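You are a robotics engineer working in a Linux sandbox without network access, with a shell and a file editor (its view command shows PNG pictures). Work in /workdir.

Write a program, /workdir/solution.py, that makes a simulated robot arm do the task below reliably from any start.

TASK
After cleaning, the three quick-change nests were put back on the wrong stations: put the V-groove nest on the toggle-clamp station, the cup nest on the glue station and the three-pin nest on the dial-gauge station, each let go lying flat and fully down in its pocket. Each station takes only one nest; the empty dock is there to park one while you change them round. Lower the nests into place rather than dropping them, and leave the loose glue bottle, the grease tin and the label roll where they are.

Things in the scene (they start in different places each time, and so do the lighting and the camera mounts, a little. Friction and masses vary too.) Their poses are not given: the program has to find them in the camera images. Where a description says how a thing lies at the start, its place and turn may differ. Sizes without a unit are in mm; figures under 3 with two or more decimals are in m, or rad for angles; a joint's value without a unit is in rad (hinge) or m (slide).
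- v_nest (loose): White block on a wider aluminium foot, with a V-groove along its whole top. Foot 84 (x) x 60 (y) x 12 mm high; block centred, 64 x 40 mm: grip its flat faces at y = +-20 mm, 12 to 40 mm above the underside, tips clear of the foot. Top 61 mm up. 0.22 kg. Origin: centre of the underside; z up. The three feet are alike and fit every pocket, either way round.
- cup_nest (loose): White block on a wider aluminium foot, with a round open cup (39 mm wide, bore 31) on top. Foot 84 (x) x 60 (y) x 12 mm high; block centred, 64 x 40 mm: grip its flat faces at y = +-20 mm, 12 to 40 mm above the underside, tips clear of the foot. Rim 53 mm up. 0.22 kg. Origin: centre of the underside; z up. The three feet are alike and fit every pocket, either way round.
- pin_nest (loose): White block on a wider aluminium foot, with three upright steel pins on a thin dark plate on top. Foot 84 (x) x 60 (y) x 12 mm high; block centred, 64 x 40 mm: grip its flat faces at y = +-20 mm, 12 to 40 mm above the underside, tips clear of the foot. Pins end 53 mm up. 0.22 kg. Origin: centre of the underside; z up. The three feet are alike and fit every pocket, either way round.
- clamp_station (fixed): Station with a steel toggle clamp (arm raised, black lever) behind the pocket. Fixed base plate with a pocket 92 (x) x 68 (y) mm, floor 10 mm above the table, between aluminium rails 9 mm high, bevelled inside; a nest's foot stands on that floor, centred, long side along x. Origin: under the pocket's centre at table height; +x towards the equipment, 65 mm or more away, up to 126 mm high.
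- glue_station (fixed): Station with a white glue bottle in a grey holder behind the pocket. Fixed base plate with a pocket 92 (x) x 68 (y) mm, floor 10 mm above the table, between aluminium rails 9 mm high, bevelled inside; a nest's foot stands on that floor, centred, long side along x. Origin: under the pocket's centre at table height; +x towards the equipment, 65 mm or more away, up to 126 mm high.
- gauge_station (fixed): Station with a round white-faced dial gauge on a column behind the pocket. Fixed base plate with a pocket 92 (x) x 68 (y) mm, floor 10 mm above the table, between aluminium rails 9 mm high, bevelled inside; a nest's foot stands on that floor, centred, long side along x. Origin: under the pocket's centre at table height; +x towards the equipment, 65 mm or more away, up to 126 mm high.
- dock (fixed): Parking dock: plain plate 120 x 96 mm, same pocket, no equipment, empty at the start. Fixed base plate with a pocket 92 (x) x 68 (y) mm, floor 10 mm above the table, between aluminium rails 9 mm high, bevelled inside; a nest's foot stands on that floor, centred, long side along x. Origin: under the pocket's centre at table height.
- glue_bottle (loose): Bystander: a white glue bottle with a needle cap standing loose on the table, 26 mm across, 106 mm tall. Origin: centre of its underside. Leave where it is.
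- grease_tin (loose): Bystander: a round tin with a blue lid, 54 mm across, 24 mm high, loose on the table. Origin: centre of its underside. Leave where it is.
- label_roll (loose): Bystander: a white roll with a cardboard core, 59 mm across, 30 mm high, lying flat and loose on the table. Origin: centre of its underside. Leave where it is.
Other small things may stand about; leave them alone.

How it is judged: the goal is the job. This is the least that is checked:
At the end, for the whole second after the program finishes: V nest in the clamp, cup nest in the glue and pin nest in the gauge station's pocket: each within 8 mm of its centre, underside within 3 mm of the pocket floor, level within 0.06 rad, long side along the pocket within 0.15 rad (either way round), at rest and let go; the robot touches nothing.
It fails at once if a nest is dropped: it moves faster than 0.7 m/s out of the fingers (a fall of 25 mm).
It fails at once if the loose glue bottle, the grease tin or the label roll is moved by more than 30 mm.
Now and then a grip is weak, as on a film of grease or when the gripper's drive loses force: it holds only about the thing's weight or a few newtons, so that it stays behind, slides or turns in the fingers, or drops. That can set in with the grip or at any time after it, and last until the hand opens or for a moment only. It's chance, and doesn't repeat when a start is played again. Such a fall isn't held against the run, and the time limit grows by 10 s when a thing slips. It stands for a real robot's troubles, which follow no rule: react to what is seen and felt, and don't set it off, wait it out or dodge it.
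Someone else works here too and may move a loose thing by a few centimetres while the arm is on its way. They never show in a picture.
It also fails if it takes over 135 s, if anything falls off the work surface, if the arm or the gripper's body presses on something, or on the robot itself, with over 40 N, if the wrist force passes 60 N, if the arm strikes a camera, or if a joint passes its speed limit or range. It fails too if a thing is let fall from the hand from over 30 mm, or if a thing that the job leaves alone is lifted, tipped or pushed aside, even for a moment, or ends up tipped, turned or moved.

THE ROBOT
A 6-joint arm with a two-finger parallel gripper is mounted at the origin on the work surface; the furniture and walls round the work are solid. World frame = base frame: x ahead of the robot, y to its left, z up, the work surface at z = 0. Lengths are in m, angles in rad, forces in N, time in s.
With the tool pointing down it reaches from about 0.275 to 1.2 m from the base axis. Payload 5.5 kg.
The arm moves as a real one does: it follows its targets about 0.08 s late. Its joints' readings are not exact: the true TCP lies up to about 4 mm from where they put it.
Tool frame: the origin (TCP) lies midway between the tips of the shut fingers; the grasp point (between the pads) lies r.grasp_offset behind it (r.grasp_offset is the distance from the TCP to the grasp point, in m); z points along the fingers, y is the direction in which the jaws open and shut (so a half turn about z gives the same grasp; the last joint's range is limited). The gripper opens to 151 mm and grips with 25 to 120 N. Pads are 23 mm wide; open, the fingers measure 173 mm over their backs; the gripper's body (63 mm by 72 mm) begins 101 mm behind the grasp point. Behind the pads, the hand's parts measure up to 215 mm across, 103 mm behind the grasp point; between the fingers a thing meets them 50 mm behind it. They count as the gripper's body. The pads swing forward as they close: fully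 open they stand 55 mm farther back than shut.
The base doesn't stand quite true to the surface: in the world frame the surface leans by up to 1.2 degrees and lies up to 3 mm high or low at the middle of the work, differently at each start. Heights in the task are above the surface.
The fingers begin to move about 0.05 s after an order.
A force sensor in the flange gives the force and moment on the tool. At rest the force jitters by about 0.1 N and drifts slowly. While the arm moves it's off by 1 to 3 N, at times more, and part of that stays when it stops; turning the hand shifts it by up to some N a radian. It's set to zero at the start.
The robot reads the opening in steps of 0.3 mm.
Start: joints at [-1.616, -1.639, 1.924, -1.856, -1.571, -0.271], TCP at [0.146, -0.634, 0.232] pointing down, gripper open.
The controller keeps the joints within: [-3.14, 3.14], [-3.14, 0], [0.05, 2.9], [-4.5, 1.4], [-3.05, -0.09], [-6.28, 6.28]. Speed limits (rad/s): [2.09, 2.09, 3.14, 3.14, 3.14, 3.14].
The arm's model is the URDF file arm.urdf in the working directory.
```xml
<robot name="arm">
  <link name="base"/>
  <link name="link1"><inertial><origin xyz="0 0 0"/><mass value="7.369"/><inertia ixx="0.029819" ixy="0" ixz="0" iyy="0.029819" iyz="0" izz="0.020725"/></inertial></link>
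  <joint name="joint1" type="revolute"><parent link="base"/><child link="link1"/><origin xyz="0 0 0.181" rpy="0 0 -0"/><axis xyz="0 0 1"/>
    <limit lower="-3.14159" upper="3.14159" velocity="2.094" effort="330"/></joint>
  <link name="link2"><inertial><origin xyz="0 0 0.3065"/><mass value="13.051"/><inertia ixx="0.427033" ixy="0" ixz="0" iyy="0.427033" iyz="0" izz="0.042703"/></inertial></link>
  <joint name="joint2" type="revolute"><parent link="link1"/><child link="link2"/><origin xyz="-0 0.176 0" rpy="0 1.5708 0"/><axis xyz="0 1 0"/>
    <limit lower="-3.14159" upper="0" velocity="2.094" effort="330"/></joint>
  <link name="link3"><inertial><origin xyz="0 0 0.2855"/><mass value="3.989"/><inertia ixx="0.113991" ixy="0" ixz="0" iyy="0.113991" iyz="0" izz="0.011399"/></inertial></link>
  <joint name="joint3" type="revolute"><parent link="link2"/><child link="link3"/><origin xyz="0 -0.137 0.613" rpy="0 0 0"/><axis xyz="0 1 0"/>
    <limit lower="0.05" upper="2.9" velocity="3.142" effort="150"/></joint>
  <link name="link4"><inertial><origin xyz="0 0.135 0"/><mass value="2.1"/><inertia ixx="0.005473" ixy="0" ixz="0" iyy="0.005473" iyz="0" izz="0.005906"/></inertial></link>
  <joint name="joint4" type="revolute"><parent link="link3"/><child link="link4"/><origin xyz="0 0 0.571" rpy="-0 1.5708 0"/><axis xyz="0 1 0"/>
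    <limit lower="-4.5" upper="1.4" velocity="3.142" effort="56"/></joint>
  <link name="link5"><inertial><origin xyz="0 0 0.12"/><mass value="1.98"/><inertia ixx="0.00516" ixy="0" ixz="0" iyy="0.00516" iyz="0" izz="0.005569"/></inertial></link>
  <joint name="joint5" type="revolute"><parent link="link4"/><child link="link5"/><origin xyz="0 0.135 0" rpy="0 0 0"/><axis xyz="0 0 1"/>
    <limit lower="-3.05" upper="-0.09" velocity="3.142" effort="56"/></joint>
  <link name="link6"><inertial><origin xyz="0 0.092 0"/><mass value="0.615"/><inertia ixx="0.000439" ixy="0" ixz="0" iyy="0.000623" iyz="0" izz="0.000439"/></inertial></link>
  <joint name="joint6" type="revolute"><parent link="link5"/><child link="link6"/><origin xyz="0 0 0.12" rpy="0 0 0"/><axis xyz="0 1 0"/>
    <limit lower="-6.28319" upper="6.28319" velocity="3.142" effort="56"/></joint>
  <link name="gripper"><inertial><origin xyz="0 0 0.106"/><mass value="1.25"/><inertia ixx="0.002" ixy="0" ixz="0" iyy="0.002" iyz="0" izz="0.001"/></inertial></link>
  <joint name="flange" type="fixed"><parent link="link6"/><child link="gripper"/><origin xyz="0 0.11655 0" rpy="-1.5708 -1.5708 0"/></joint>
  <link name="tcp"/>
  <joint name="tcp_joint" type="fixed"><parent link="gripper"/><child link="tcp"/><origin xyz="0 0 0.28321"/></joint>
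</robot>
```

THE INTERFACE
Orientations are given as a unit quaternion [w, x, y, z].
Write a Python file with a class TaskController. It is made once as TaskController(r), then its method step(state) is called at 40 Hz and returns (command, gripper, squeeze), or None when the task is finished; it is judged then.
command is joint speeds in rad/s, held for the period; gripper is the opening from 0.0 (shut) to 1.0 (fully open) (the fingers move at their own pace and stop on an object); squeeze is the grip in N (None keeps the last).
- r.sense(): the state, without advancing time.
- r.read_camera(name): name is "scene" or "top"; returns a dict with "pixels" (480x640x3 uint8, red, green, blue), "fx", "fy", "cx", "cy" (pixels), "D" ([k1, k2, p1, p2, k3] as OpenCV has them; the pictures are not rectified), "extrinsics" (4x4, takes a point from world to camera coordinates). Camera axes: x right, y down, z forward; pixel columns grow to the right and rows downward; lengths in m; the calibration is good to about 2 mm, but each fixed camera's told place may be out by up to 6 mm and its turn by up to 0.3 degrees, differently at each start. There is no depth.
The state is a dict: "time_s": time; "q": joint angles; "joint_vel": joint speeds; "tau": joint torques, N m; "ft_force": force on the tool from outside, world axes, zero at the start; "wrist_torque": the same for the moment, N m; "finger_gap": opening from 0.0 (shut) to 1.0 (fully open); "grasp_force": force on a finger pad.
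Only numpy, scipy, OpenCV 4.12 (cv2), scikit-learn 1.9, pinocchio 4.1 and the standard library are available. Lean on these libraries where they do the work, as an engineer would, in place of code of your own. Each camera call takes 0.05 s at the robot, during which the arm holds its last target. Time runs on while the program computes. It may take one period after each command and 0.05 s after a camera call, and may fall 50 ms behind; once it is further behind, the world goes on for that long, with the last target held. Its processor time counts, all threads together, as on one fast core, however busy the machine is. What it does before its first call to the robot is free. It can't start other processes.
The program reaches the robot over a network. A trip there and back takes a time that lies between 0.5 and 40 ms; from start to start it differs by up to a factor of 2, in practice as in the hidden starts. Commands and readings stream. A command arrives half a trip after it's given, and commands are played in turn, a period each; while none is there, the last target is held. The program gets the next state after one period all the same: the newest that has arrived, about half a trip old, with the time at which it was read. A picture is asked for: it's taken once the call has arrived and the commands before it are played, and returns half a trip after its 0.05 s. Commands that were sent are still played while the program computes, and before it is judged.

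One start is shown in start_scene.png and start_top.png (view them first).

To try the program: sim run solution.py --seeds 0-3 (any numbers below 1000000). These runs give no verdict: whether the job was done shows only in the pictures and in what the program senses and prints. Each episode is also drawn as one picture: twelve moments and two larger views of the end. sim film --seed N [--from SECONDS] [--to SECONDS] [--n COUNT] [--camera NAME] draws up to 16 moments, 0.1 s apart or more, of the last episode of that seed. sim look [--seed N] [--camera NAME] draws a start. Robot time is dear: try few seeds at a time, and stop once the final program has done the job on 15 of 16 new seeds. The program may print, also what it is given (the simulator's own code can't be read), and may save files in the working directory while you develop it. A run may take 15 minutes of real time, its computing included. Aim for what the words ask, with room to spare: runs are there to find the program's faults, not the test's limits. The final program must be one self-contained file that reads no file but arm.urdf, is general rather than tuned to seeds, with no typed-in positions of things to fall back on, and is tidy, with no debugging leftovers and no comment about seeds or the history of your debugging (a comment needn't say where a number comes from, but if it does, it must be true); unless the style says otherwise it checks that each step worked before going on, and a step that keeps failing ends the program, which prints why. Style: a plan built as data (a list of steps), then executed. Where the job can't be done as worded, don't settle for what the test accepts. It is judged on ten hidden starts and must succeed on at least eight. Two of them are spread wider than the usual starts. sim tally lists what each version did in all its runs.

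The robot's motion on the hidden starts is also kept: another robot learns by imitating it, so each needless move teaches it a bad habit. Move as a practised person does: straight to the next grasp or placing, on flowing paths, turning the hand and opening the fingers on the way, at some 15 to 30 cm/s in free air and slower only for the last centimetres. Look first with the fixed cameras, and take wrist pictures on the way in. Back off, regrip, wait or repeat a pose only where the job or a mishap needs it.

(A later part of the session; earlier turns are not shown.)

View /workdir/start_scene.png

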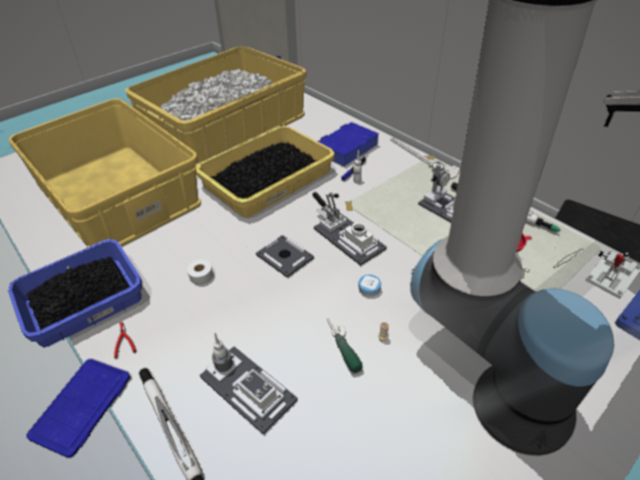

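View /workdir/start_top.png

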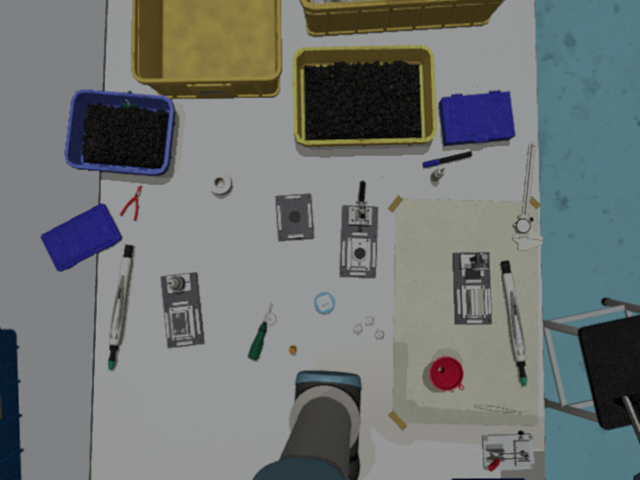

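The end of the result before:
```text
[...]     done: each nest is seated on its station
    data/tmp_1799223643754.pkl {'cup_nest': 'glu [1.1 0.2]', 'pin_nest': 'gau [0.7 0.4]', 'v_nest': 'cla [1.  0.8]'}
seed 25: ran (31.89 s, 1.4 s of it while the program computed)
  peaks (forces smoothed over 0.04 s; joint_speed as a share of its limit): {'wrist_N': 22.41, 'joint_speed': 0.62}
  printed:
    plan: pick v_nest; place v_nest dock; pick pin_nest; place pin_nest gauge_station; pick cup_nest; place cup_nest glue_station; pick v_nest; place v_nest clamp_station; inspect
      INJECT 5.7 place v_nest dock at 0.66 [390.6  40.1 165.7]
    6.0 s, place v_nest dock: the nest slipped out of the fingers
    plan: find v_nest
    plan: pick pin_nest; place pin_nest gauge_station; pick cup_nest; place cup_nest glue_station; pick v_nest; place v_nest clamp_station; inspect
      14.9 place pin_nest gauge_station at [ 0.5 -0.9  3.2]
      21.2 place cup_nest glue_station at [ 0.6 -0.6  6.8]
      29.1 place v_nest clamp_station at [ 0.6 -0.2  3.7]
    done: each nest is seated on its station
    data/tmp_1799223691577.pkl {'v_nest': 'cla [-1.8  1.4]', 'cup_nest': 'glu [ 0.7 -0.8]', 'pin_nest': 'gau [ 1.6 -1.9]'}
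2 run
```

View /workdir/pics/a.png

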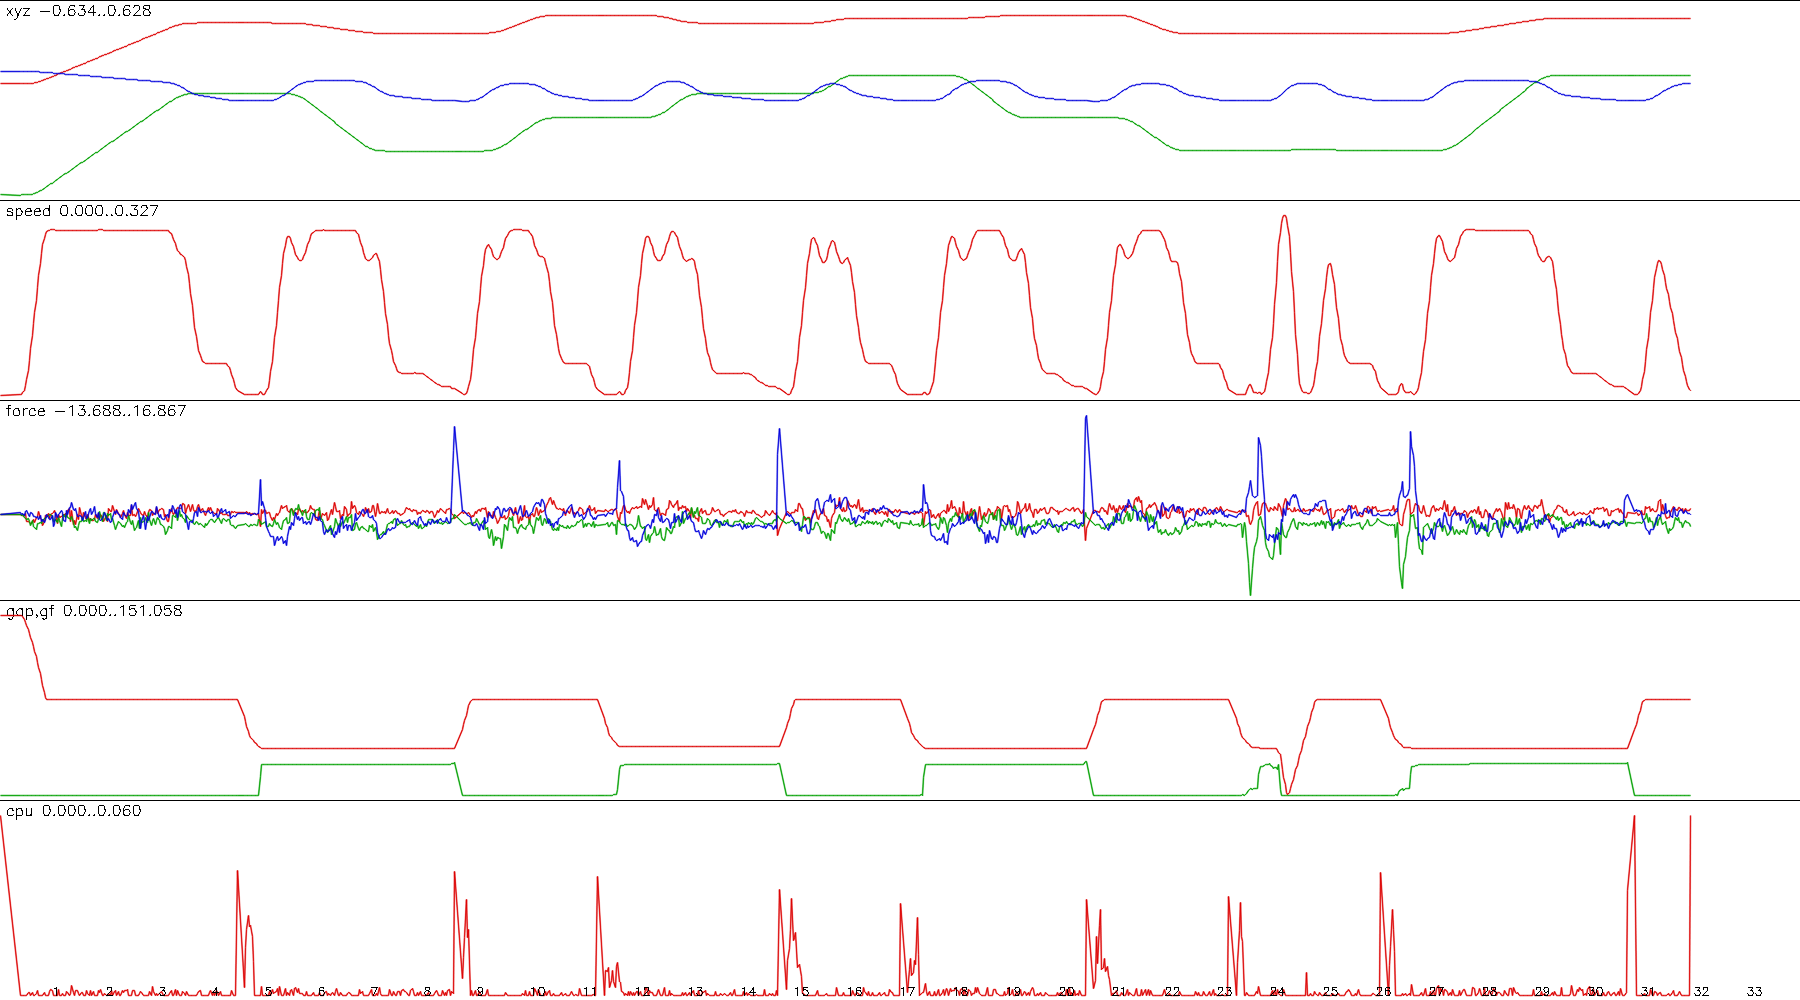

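```bash
cd /workdir && awk 'length>120{print FILENAME": "FNR": "$0}' solution.py; wc -l solution.py; sed -n 1,480p solution.py
```

```bash
cd /workdir && sed -n 480,930p solution.py
```

```bash
cd /workdir && sed -n 930,1400p solution.py
```

```text
solution.py: 961:     return [Step(action, *move) for move in min(options, key=effort) for action in ("pick", "place")] + [Step("inspect")]
1382 solution.py
"""Change three quick-change nests round so that each sits on its own station.

Two fixed cameras find the stations and nests by matching drawings of their
shapes to the pictures; the arm's blue caps tie the cameras to the arm.  The job
is planned as a list of steps, and each step is checked by feel or by sight.
"""
from collections import Counter, deque
from dataclasses import dataclass
from itertools import permutations, product

import cv2
import numpy as np
import pinocchio as pin
from scipy import fft
from scipy.ndimage import map_coordinates, uniform_filter1d
from scipy.optimize import linear_sum_assignment

cv2.setNumThreads(1)

DT = 0.025
MM = 0.001
CAMERAS = ("top", "scene")
GOAL = {"v_nest": "clamp_station", "cup_nest": "glue_station", "pin_nest": "gauge_station"}
FIXTURES = (*GOAL.values(), "dock")


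class Mishap(Exception):
    """A step did not work; the job is planned anew."""


class GiveUp(Exception):
    """The job cannot be finished."""


def pose(position=(0, 0, 0), turn=(0, 0, 0)):
    """4x4 pose from a position and a rotation vector."""
    matrix = np.eye(4)
    matrix[:3, :3] = pin.exp3(np.asarray(turn, float))
    matrix[:3, 3] = position
    return matrix


def difference(start, end):
    """Shift and rotation vector, in world axes, from one pose to another."""
    return np.r_[end[:3, 3] - start[:3, 3], pin.log3(end[:3, :3] @ start[:3, :3].T)]


def displaced(start, change):
    """The reverse of difference()."""
    end = pose(turn=change[3:]) @ start
    end[:3, 3] = start[:3, 3] + change[:3]
    return end


def apply(matrix, points):
    return np.asarray(points) @ matrix[:3, :3].T + matrix[:3, 3]


def heading(matrix):
    return np.arctan2(matrix[1, 0], matrix[0, 0])


def tilt(matrix):
    return np.arccos(np.clip(matrix[2, 2], -1, 1))


def lean(hand):
    return np.pi - tilt(hand)


def unit(vector):
    return vector / np.maximum(np.linalg.norm(vector, axis=-1, keepdims=True), 1e-12)


def finish(job):
    """Run a generator to its end and return its result."""
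    try:
        while True:
            next(job)
    except StopIteration as end:
        return end.value


SEAT = pose((0, 0, 0.010))          # a nest in its pocket, in the fixture's frame
HALF_TURN = pose(turn=(0, 0, np.pi))
NEST_MIDDLE = np.array([0, 0, 0.022])
NEST_CORE = np.array([*product((-35, 0, 35), (-23, 0, 23), [6]), (0, 0, 33)]) * MM      # points well inside any nest


# ------------------------------------------------- shapes, in mm, as they look in the pictures

LIGHT, STEEL, GREY, DARK, BLACK = 1.0, 0.78, 0.45, 0.30, 0.07
SPOT_SIDES = 12


def ring(radius, count):
    angles = np.arange(count) * 2 * np.pi / count
    return radius * np.c_[np.cos(angles), np.sin(angles), np.zeros(count)]


def rectangle(xs, ys, z):
    return np.array([[xs[i], ys[j], z] for i, j in ((0, 0), (1, 0), (1, 1), (0, 1))], float)


def box(xs, ys, zs, tone, top_xs=None, top_ys=None):
    return rectangle(xs, ys, zs[0]), rectangle(top_xs or xs, top_ys or ys, zs[1]), tone


def rod(start, end, radius, tone, end_radius=None, sides=6):
    axis = unit(np.subtract(end, start, dtype=float))
    turn = pin.Quaternion.FromTwoVectors(np.array([0.0, 0.0, 1.0]), axis).matrix()
    return ring(radius, sides) @ turn.T + start, ring(end_radius or radius, sides) @ turn.T + end, tone


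def tube(inner, outer, zs, tone, sides=8):
    inside, outside = ring(inner, sides), ring(outer, sides)
    pieces = [np.array([inside[i - 1], outside[i - 1], outside[i], inside[i]]) for i in range(sides)]
    return [(piece + (0, 0, zs[0]), piece + (0, 0, zs[1]), tone) for piece in pieces]


def spot(x, y, z, radius, tone=BLACK):
    return None, ring(radius, SPOT_SIDES) + (x, y, z), tone


class Shape:
    """The faces of a stack of convex parts, each given as (bottom, top, tone)."""

    def __init__(self, parts):
        faces = []
        for bottom, top, tone in parts:
            outlines = [top]
            if bottom is not None:
                outlines += [np.array([bottom[i - 1], bottom[i], top[i], top[i - 1]]) for i in range(len(top))]
                outlines.append(bottom[::-1])
            whole = np.vstack(outlines)
            faces += [(outline, whole.mean(0), whole[:, 2].min(), bottom is not None, tone) for outline in outlines]
        outlines, centres, levels, solid, tones = zip(*faces)
        self.points = np.vstack(outlines) * MM
        self.ends = np.cumsum([len(outline) for outline in outlines])
        self.starts = np.r_[0, self.ends[:-1]]
        self.normals = unit(np.array([np.cross(o[1] - o[0], o[2] - o[1]) for o in outlines]))
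        self.centres, self.levels = np.array(centres) * MM, np.array(levels) * MM
        self.solid, self.tones = np.array(solid), np.array(tones)
        wholes = [np.vstack([bottom, top]) * MM for bottom, top, _ in parts if bottom is not None]
        self.lows, self.highs = np.array([w.min(0) for w in wholes]), np.array([w.max(0) for w in wholes])

    def distances(self, points):
        """From each point, in the shape's frame, to the nearest of the parts' bounding boxes."""
        points = points[:, None]
        return np.linalg.norm(points - np.clip(points, self.lows, self.highs), axis=2).min(1)


def plate(far_end):
    rail = 1.1 * LIGHT
    return [box((-59.3, far_end), (-47, 47), (0, 10), DARK), spot(0, 0, 10, 16),
            box((47.5, 54.7), (-20, 20), (10, 18), rail, top_xs=(49, 54.7)),
            box((-54.7, -47.5), (-20, 20), (10, 18), rail, top_xs=(-54.7, -49)),
            box((-32, 32), (35.2, 42.8), (10, 18), rail, top_ys=(36.6, 42.8)),
            box((-32, 32), (-42.8, -35.2), (10, 18), rail, top_ys=(-42.8, -36.6))]


STATION = plate(126.7)
NEST = [box((-41.4, 41.4), (-29.4, 29.4), (0, 12), LIGHT), box((-31.6, 31.6), (-19.6, 19.6), (12, 40), LIGHT),
        *(spot(x, y, 12, 2.1) for x in (-37.5, 37.5) for y in (-22, 22))]
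SHAPES = {name: Shape(parts) for name, parts in {
    "v_nest": NEST + [box((-31.6, 31.6), (4, 19.6), (40, 61), LIGHT, top_ys=(14, 19.6)),
                      box((-31.6, 31.6), (-19.6, -4), (40, 61), LIGHT, top_ys=(-19.6, -14))],
    "cup_nest": NEST + tube(16, 20, (40, 53), LIGHT) + [
        spot(0, 0, 40, 15.5), spot(25.6, 0, 40, 2.1), spot(-25.6, 0, 40, 2.1)],
    "pin_nest": NEST + [box((-27, 27), (-15.8, 15.8), (40, 40.5), DARK)] + [
        rod((x, y, 46), (x, y, 53), 6.7, 0.9, 3.2) for x, y in ((19.6, 0), (-18, 10), (-18, -10))],
    "dock": plate(59.3),
    "any_station": STATION,
    "clamp_station": STATION + [
        box((77.5, 122), (-30, 30), (10, 24.5), LIGHT), box((91, 124.5), (-12.5, 12.5), (24.5, 60), STEEL),
        rod((134, 0, 53), (180, 0, 70), 7.3, BLACK), rod((97, 0, 55), (100, 0, 114), 8, STEEL),
        *(spot(x, y, 24.5, 3) for x in (87, 114) for y in (-20, 20))],
    "glue_station": STATION + [
        box((82, 125), (-30, 30), (10, 14), LIGHT), rod((104, 0, 18), (104, 0, 46), 19, GREY, sides=10),
        rod((104, 0, 46), (104, 0, 72), 13, LIGHT, sides=10), rod((104, 0, 72), (104, 0, 84), 8, LIGHT, 5)],
    "gauge_station": STATION + [
        box((90.5, 121), (-33, 33), (10, 27), LIGHT), rod((110.5, 0, 27), (110.5, 0, 120), 6.6, 0.9),
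        box((65.5, 86), (20, 28), (10, 16.5), LIGHT), box((65.5, 86), (-28, -20), (10, 16.5), LIGHT),
        box((97.5, 109), (-10, 24), (84, 97), GREY), rod((82, 0, 85), (95.5, 0, 85), 23, STEEL, sides=10)],
}.items()}


# ------------------------------------------------- the arm

# Capsules that cover the arm: (joint whose frame they are in, from, to, radius).
ARM_CAPSULES = [(1, (0, 0, -0.18), (0, 0, 0.03), 0.09), (2, (0, -0.17, 0), (0, 0.03, 0), 0.082),
                (2, (0, 0, 0), (0, 0, 0.613), 0.06), (2, (0, 0.03, 0.613), (0, -0.15, 0.613), 0.068),
                (3, (0, 0, 0), (0, 0, 0.571), 0.046), (4, (0, -0.02, 0), (0, 0.135, 0), 0.05),
                (5, (0, 0, -0.025), (0, 0, 0.12), 0.05), (6, (0, -0.025, 0), (0, 0.25, 0), 0.048)]
FULL_GAP = 0.151
PAD_WIDTH = 0.023
FINGER_LINK = 0.0793    # radius of the pads' swing that puts them 55 mm back at the full gap


def cap_rings(*rings):
    """Points on rings about z, each (radius, height, rise towards +y) in mm."""
    circle = ring(1, 72)
    return np.vstack([radius * circle + np.outer(height + rise * circle[:, 1], (0, 0, 1))
                      for radius, height, rise in rings]) * MM


# The blue caps on the shoulder and the wrist: joint, pose in its frame, outline.
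CAPS = [(1, pose((0, 0.0006, 0)),
         cap_rings((75.5, 52.3, 27.5), (71.5, 79.2, 11.9), (68.3, 84.1, 10.2))),
        (5, pose((0.0005, 0, 0.1196), (np.pi / 2, 0, 0)),
         cap_rings((46.3, 29.0, -18.5), (43.5, 47.5, -6.9), (38.9, 52.2, -4.8)))]
# This arm's true joint angles minus its readings, fitted to pictures of the caps and of placed nests.
JOINT_ERROR = np.array([2.3, 0.7, 1.3, -5.6, 4.6, -5.0]) * 1e-3


def pad_setback(gap):
    return FINGER_LINK - np.sqrt(FINGER_LINK ** 2 - (gap / 2) ** 2)


class Arm:
    def __init__(self):
        self.model = pin.buildModelFromUrdf("arm.urdf")
        self.data = self.model.createData()
        self.tcp = self.model.getFrameId("tcp")

    def hand(self, q):
        pin.framesForwardKinematics(self.model, self.data, q)
        return self.data.oMf[self.tcp].homogeneous

    def link(self, q, joint):
        pin.forwardKinematics(self.model, self.data, q)
        return self.data.oMi[joint].homogeneous

    def solve(self, target, q):
        """Joint angles near q that put the hand at the target."""
        for _ in range(30):
            error = difference(self.hand(q), target)
            if np.abs(error).max() < 1e-6:
                break
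            jacobian = pin.computeFrameJacobian(self.model, self.data, q, self.tcp, pin.LOCAL_WORLD_ALIGNED)
            change = np.linalg.solve(jacobian, error)
            q = q + change * min(1.0, 0.3 / np.abs(change).max())
        return q

    def allows(self, q, target):
        """Whether the joint angles reach the target, well inside their ranges."""
        return (np.abs(difference(self.hand(q), target)).max() < 1e-4
                and np.all((q > self.model.lowerPositionLimit + 0.3) & (q < self.model.upperPositionLimit - 0.3)))

    def balls(self, q, gap, first_joint=1):
        """Rows (x, y, z, radius) of balls that cover the arm from a joint on, and the fingers."""
        capsules = [(apply(self.link(q, joint), [a, b]), radius)
                    for joint, a, b, radius in ARM_CAPSULES if joint >= first_joint]
        hand, back = self.hand(q), pad_setback(gap)
        for side in (-1, 1):
            tip, knuckle = (0, side * (gap / 2 + 0.004), -back - 0.011), (0, side * (gap / 2 + 0.016), -back - 0.06)
            capsules += [(apply(hand, [tip, knuckle]), 0.012),
                         (apply(hand, [knuckle, (0, side * 0.025, -0.13)]), 0.022)]
        rows = []
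        for (a, b), radius in capsules:
            count = int(2 * np.linalg.norm(b - a) / radius) + 2
            rows.append(np.c_[a + np.outer(np.arange(count) / (count - 1), b - a), np.full(count, radius)])
        return np.vstack(rows)


# ------------------------------------------------- matching drawings to pictures

class Camera:
    def __init__(self, name, reading):
        self.name = name
        self.focal = np.array([reading["fx"], reading["fy"]])
        self.centre = np.array([reading["cx"], reading["cy"]])
        self.distortion = np.asarray(reading["D"], float)
        self.size = reading["pixels"].shape[:2]
        self.told = self.pose = np.linalg.inv(reading["extrinsics"])
        self.light = USUAL_LIGHT

    @property
    def position(self):
        return self.pose[:3, 3]

    def project(self, points, place=None):
        place = self.pose if place is None else place
        local = (points - place[:3, 3]) @ place[:3, :3]
        flat = local[..., :2] / local[..., 2:]
        k1, k2, p1, p2, k3 = self.distortion
        r2 = np.minimum((flat ** 2).sum(-1, keepdims=True), 2.0)
        flat = flat * (1 + r2 * (k1 + r2 * (k2 + r2 * k3)) + 2 * (flat @ (p2, p1))[..., None]) + r2 * (p2, p1)
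        return flat * self.focal + self.centre

    def unhidden(self, balls):
        """Mask of the pixels that the balls leave free."""
        mask = np.ones(self.size, np.uint8)
        local = (balls[:, :3] - self.position) @ self.pose[:3, :3]
        ahead = local[:, 2] > 0.1
        local, balls = local[ahead], balls[ahead]
        radii = self.focal[0] * balls[:, 3] * np.linalg.norm(local, axis=1) / local[:, 2] ** 2 + 1
        for (u, v), radius in zip(self.project(balls[:, :3]), radii):
            cv2.circle(mask, (round(u), round(v)), round(radius), 0, -1)
        return mask > 0

    def clearance(self, point, balls):
        """How far the line of sight to a point passes from the balls, scaled to the point's distance."""
        sight, offsets = point - self.position, balls[:, :3] - self.position
        share = np.clip(offsets @ sight / (sight @ sight), 0.05, 1)
        return ((np.linalg.norm(offsets - np.outer(share, sight), axis=1) - balls[:, 3]) / share).min()


class Picture:
    def __init__(self, camera, pixels, q, balls):
        self.camera, self.pixels, self.q = camera, pixels, q
        self.grey = cv2.cvtColor(pixels, cv2.COLOR_RGB2GRAY).astype(np.float32)
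        self.free = camera.unhidden(balls)
        self.change = np.broadcast_to(np.inf, self.grey.shape)

    def compare(self, earlier):
        """Note how much each pixel's local contrast differs from that in an earlier picture."""
        self.change = np.where(earlier.free, np.abs(detail(self.grey) - detail(earlier.grey)), np.float32(1))


def detail(grey):
    """Local contrast, which is much the same in light and in shadow."""
    log = np.log(np.maximum(grey, 0) + 12)
    return log - cv2.GaussianBlur(log, (0, 0), 3.5)


SUPERSAMPLE = 3
LENS_BLUR = 0.75        # pixels
USUAL_LIGHT = np.array([0.6, 0.4, 0.0, 0.0, 0.0, 1.0], np.float32)
OUTLIER = 0.12          # local contrast beyond which a misfit counts less


def draw(camera, window, bodies):
    """Layers of the (shape name, pose) bodies in a window (u, v, width, height) of a picture.

    The layers are tone, tone times the normal's z, x and y, cover and background;
    any lighting of the bodies is close to a weighted sum of them.
    """
    u, v, width, height = window
    faces = []
    for name, place in bodies:
        shape = SHAPES[name]
        eye = (camera.position - place[:3, 3]) @ place[:3, :3]
        shown = np.flatnonzero(((eye - shape.points[shape.starts]) * shape.normals).sum(1) > 0)
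        corners = ((camera.project(apply(place, shape.points)) - (u, v) + 0.5) * SUPERSAMPLE - 0.5) * 16
        corners = np.round(corners).astype(np.int32)
        lift = 0.0 if name not in GOAL else SEAT[2, 3] if eye[2] > 0 else 0.080
        levels = np.round(lift + np.sign(eye[2]) * shape.levels[shown], 4)
        nearness = -np.linalg.norm(shape.centres[shown] - eye, axis=1)
        normals, tones = shape.normals[shown] @ place[:3, :3].T, shape.tones[shown, None]
        faces += zip(zip(levels, shape.solid[shown], nearness),
                     (corners[shape.starts[i]:shape.ends[i]] for i in shown),
                     (110 * tones * np.c_[np.ones(len(shown)), normals[:, 2].clip(0), 1 + normals[:, :2]]).tolist())
    faces.sort(key=lambda face: face[0])    # painted from the bottom up, and from far to near
    canvas = np.zeros((height * SUPERSAMPLE, width * SUPERSAMPLE, 4), np.uint8)
    for _, corners, values in faces:
        cv2.fillConvexPoly(canvas, corners, values, cv2.LINE_8, 4)
    covered = cv2.compare(cv2.extractChannel(canvas, 0), 0, cv2.CMP_GT)
    layers, cover = (cv2.resize(image, (width, height), interpolation=cv2.INTER_AREA) / np.float32(scale)
                     for image, scale in ((canvas, 110), (covered, 255)))
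    layers[..., 2:] -= layers[..., :1]
    return cv2.GaussianBlur(np.dstack([layers, cover, 1 - cover]), (5, 5), LENS_BLUR)


class Patch:
    """The part of a picture round a body, to compare drawings with."""

    def __init__(self, picture, body, scenery=(), margin=3):
        self.camera, self.scenery = picture.camera, list(scenery)
        outline = self.camera.project(apply(body[1], SHAPES[body[0]].points))
        limit = self.camera.size[::-1]
        low = np.clip(outline.min(0) - margin - 6, 0, np.subtract(limit, 8)).astype(int)
        high = np.clip(outline.max(0) + margin + 7, low + 8, limit).astype(int)
        self.window = (*low, *(high - low))
        cut = np.s_[low[1]:high[1], low[0]:high[0]]
        self.grey = picture.grey[cut]
        self.detail = detail(self.grey)
        hull = cv2.convexHull(np.round(outline - low).astype(np.int32))
        mask = cv2.fillConvexPoly(np.zeros(self.grey.shape, np.uint8), hull, 1)
        mask = cv2.dilate(mask, np.ones((2 * margin + 1,) * 2, np.uint8)) > 0
        self.mask = mask & picture.free[cut]
        self.seen = self.mask.sum() / max(mask.sum(), cv2.contourArea(hull), 1)
        self.change = picture.change[cut][self.mask]
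        self.light = USUAL_LIGHT

    def misfit(self, bodies, relight=True):
        """Picture minus drawing, with the lighting fitted anew or as it was last."""
        layers = draw(self.camera, self.window, self.scenery + bodies)
        if relight:
            a, b = layers[self.mask].astype(float), self.grey[self.mask]
            usual = USUAL_LIGHT * b.mean() / (a @ USUAL_LIGHT).mean()
            stiffness = 0.002 * len(b)
            self.light = np.float32(np.linalg.solve(a.T @ a + stiffness * np.eye(6), a.T @ b + stiffness * usual))
        return (self.detail - detail(layers @ self.light))[self.mask]


def cost(misfit):
    return np.log1p((misfit / OUTLIER) ** 2).sum()


def match(patches, bodies):
    """Share of the patches' contrast that the bodies explain."""
    left = sum(cost(patch.misfit(bodies)) for patch in patches)
    return 1 - left / sum(cost(patch.detail[patch.mask]) for patch in patches)


def gain(patches, body):
    """How much better the patches are explained with the body, leaving out clutter that was there before."""
    total = 0.0
    for patch in patches:
        without = patch.misfit([])
        counted = patch.change > 0.5 * np.abs(without) - 0.02
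        total += cost(without[counted]) - cost(patch.misfit([body])[counted])
    return total


LEAST_GAIN = 200        # for a nest to count as found
PROBES = np.diag([0.001, 0.001, 0.001, 0.03, 0.03, 0.02])
FLAT, FREE = PROBES[[0, 1, 5]], PROBES


def fit(patches, body, probes, rounds, riders=()):
    """Move a body along the probes until it fits the patches best (Gauss-Newton), and return its pose.

    Like the other jobs it yields after each drawing, so that it can run while the arm moves.
    """
    name, place = body

    def misfit(where, relight):
        bodies = [(name, where)] + [(rider, where @ offset) for rider, offset in riders]
        return np.concatenate([patch.misfit(bodies, relight) for patch in patches])

    for _ in range(rounds):
        now = misfit(place, True)
        slopes = []
        for probe in probes:
            yield
            slopes.append(misfit(displaced(place, probe), False) - now)
        weighted = np.array(slopes) / (1 + (now / OUTLIER) ** 2)
        step = np.linalg.solve(weighted @ np.transpose(slopes) + 0.002 * np.eye(len(probes)), -weighted @ now)
        place = displaced(place, np.clip(1.3 * step, -4, 4) @ probes)
        yield
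        if np.abs(step).max() < 0.12:
            break
    return place


class PocketFinder:
    """Finds four bright rails on a dark plate in the top picture, anywhere ahead of the robot."""

    CELL, SIZE, CORNER = 0.004, (216, 360), (0.15, -0.72)
    YAWS = np.radians(np.arange(-90, 90, 7.5))

    def __init__(self):
        fine = np.arange(-82, 83) * self.CELL / 5 / MM
        x, y = np.abs(np.meshgrid(fine, fine, indexing="ij"))
        bright = ((x > 48) & (x < 56) & (y < 21)) | ((y > 36) & (y < 44) & (x < 33)) | (y > 48)
        used = ((x > 44) | (y > 33)) & (x < 60) & (y < 56)
        fine = np.dstack([cv2.GaussianBlur(np.float32(bright), (0, 0), 2), np.float32(used)])
        kernels = []
        for yaw in self.YAWS:
            turned = cv2.warpAffine(fine, cv2.getRotationMatrix2D((82, 82), np.degrees(yaw), 1), (165, 165))
            pattern, weight = cv2.split(cv2.resize(turned, (33, 33), interpolation=cv2.INTER_AREA))
            weight /= weight.sum()
            pattern -= (pattern * weight).sum()
            kernels.append((weight, weight * pattern / np.sqrt((pattern ** 2 * weight).sum())))
        self.weights, self.patterns = np.conj(fft.rfft2(np.array(kernels), self.SIZE)).swapaxes(0, 1)

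    def candidates(self, picture, count):
        xs, ys = (start + self.CELL * np.arange(size) for start, size in zip(self.CORNER, self.SIZE))
        grid = np.stack(np.meshgrid(xs, ys, [0.015], indexing="ij"), -1)[:, :, 0]
        plan = np.log(12 + cv2.remap(picture.grey, np.float32(picture.camera.project(grid)), None,
                                     cv2.INTER_LINEAR, borderMode=cv2.BORDER_REPLICATE))
        plan -= plan.mean()
        spectrum = fft.rfft2(plan)
        spread = fft.irfft2(fft.rfft2(plan ** 2) * self.weights) - fft.irfft2(spectrum * self.weights) ** 2
        scores = (fft.irfft2(spectrum * self.patterns) / np.sqrt(np.maximum(spread, 0) + 0.005))[:, :-32, :-32]
        best, found = scores.max(0), []
        for _ in range(count):
            i, j = np.unravel_index(best.argmax(), best.shape)
```

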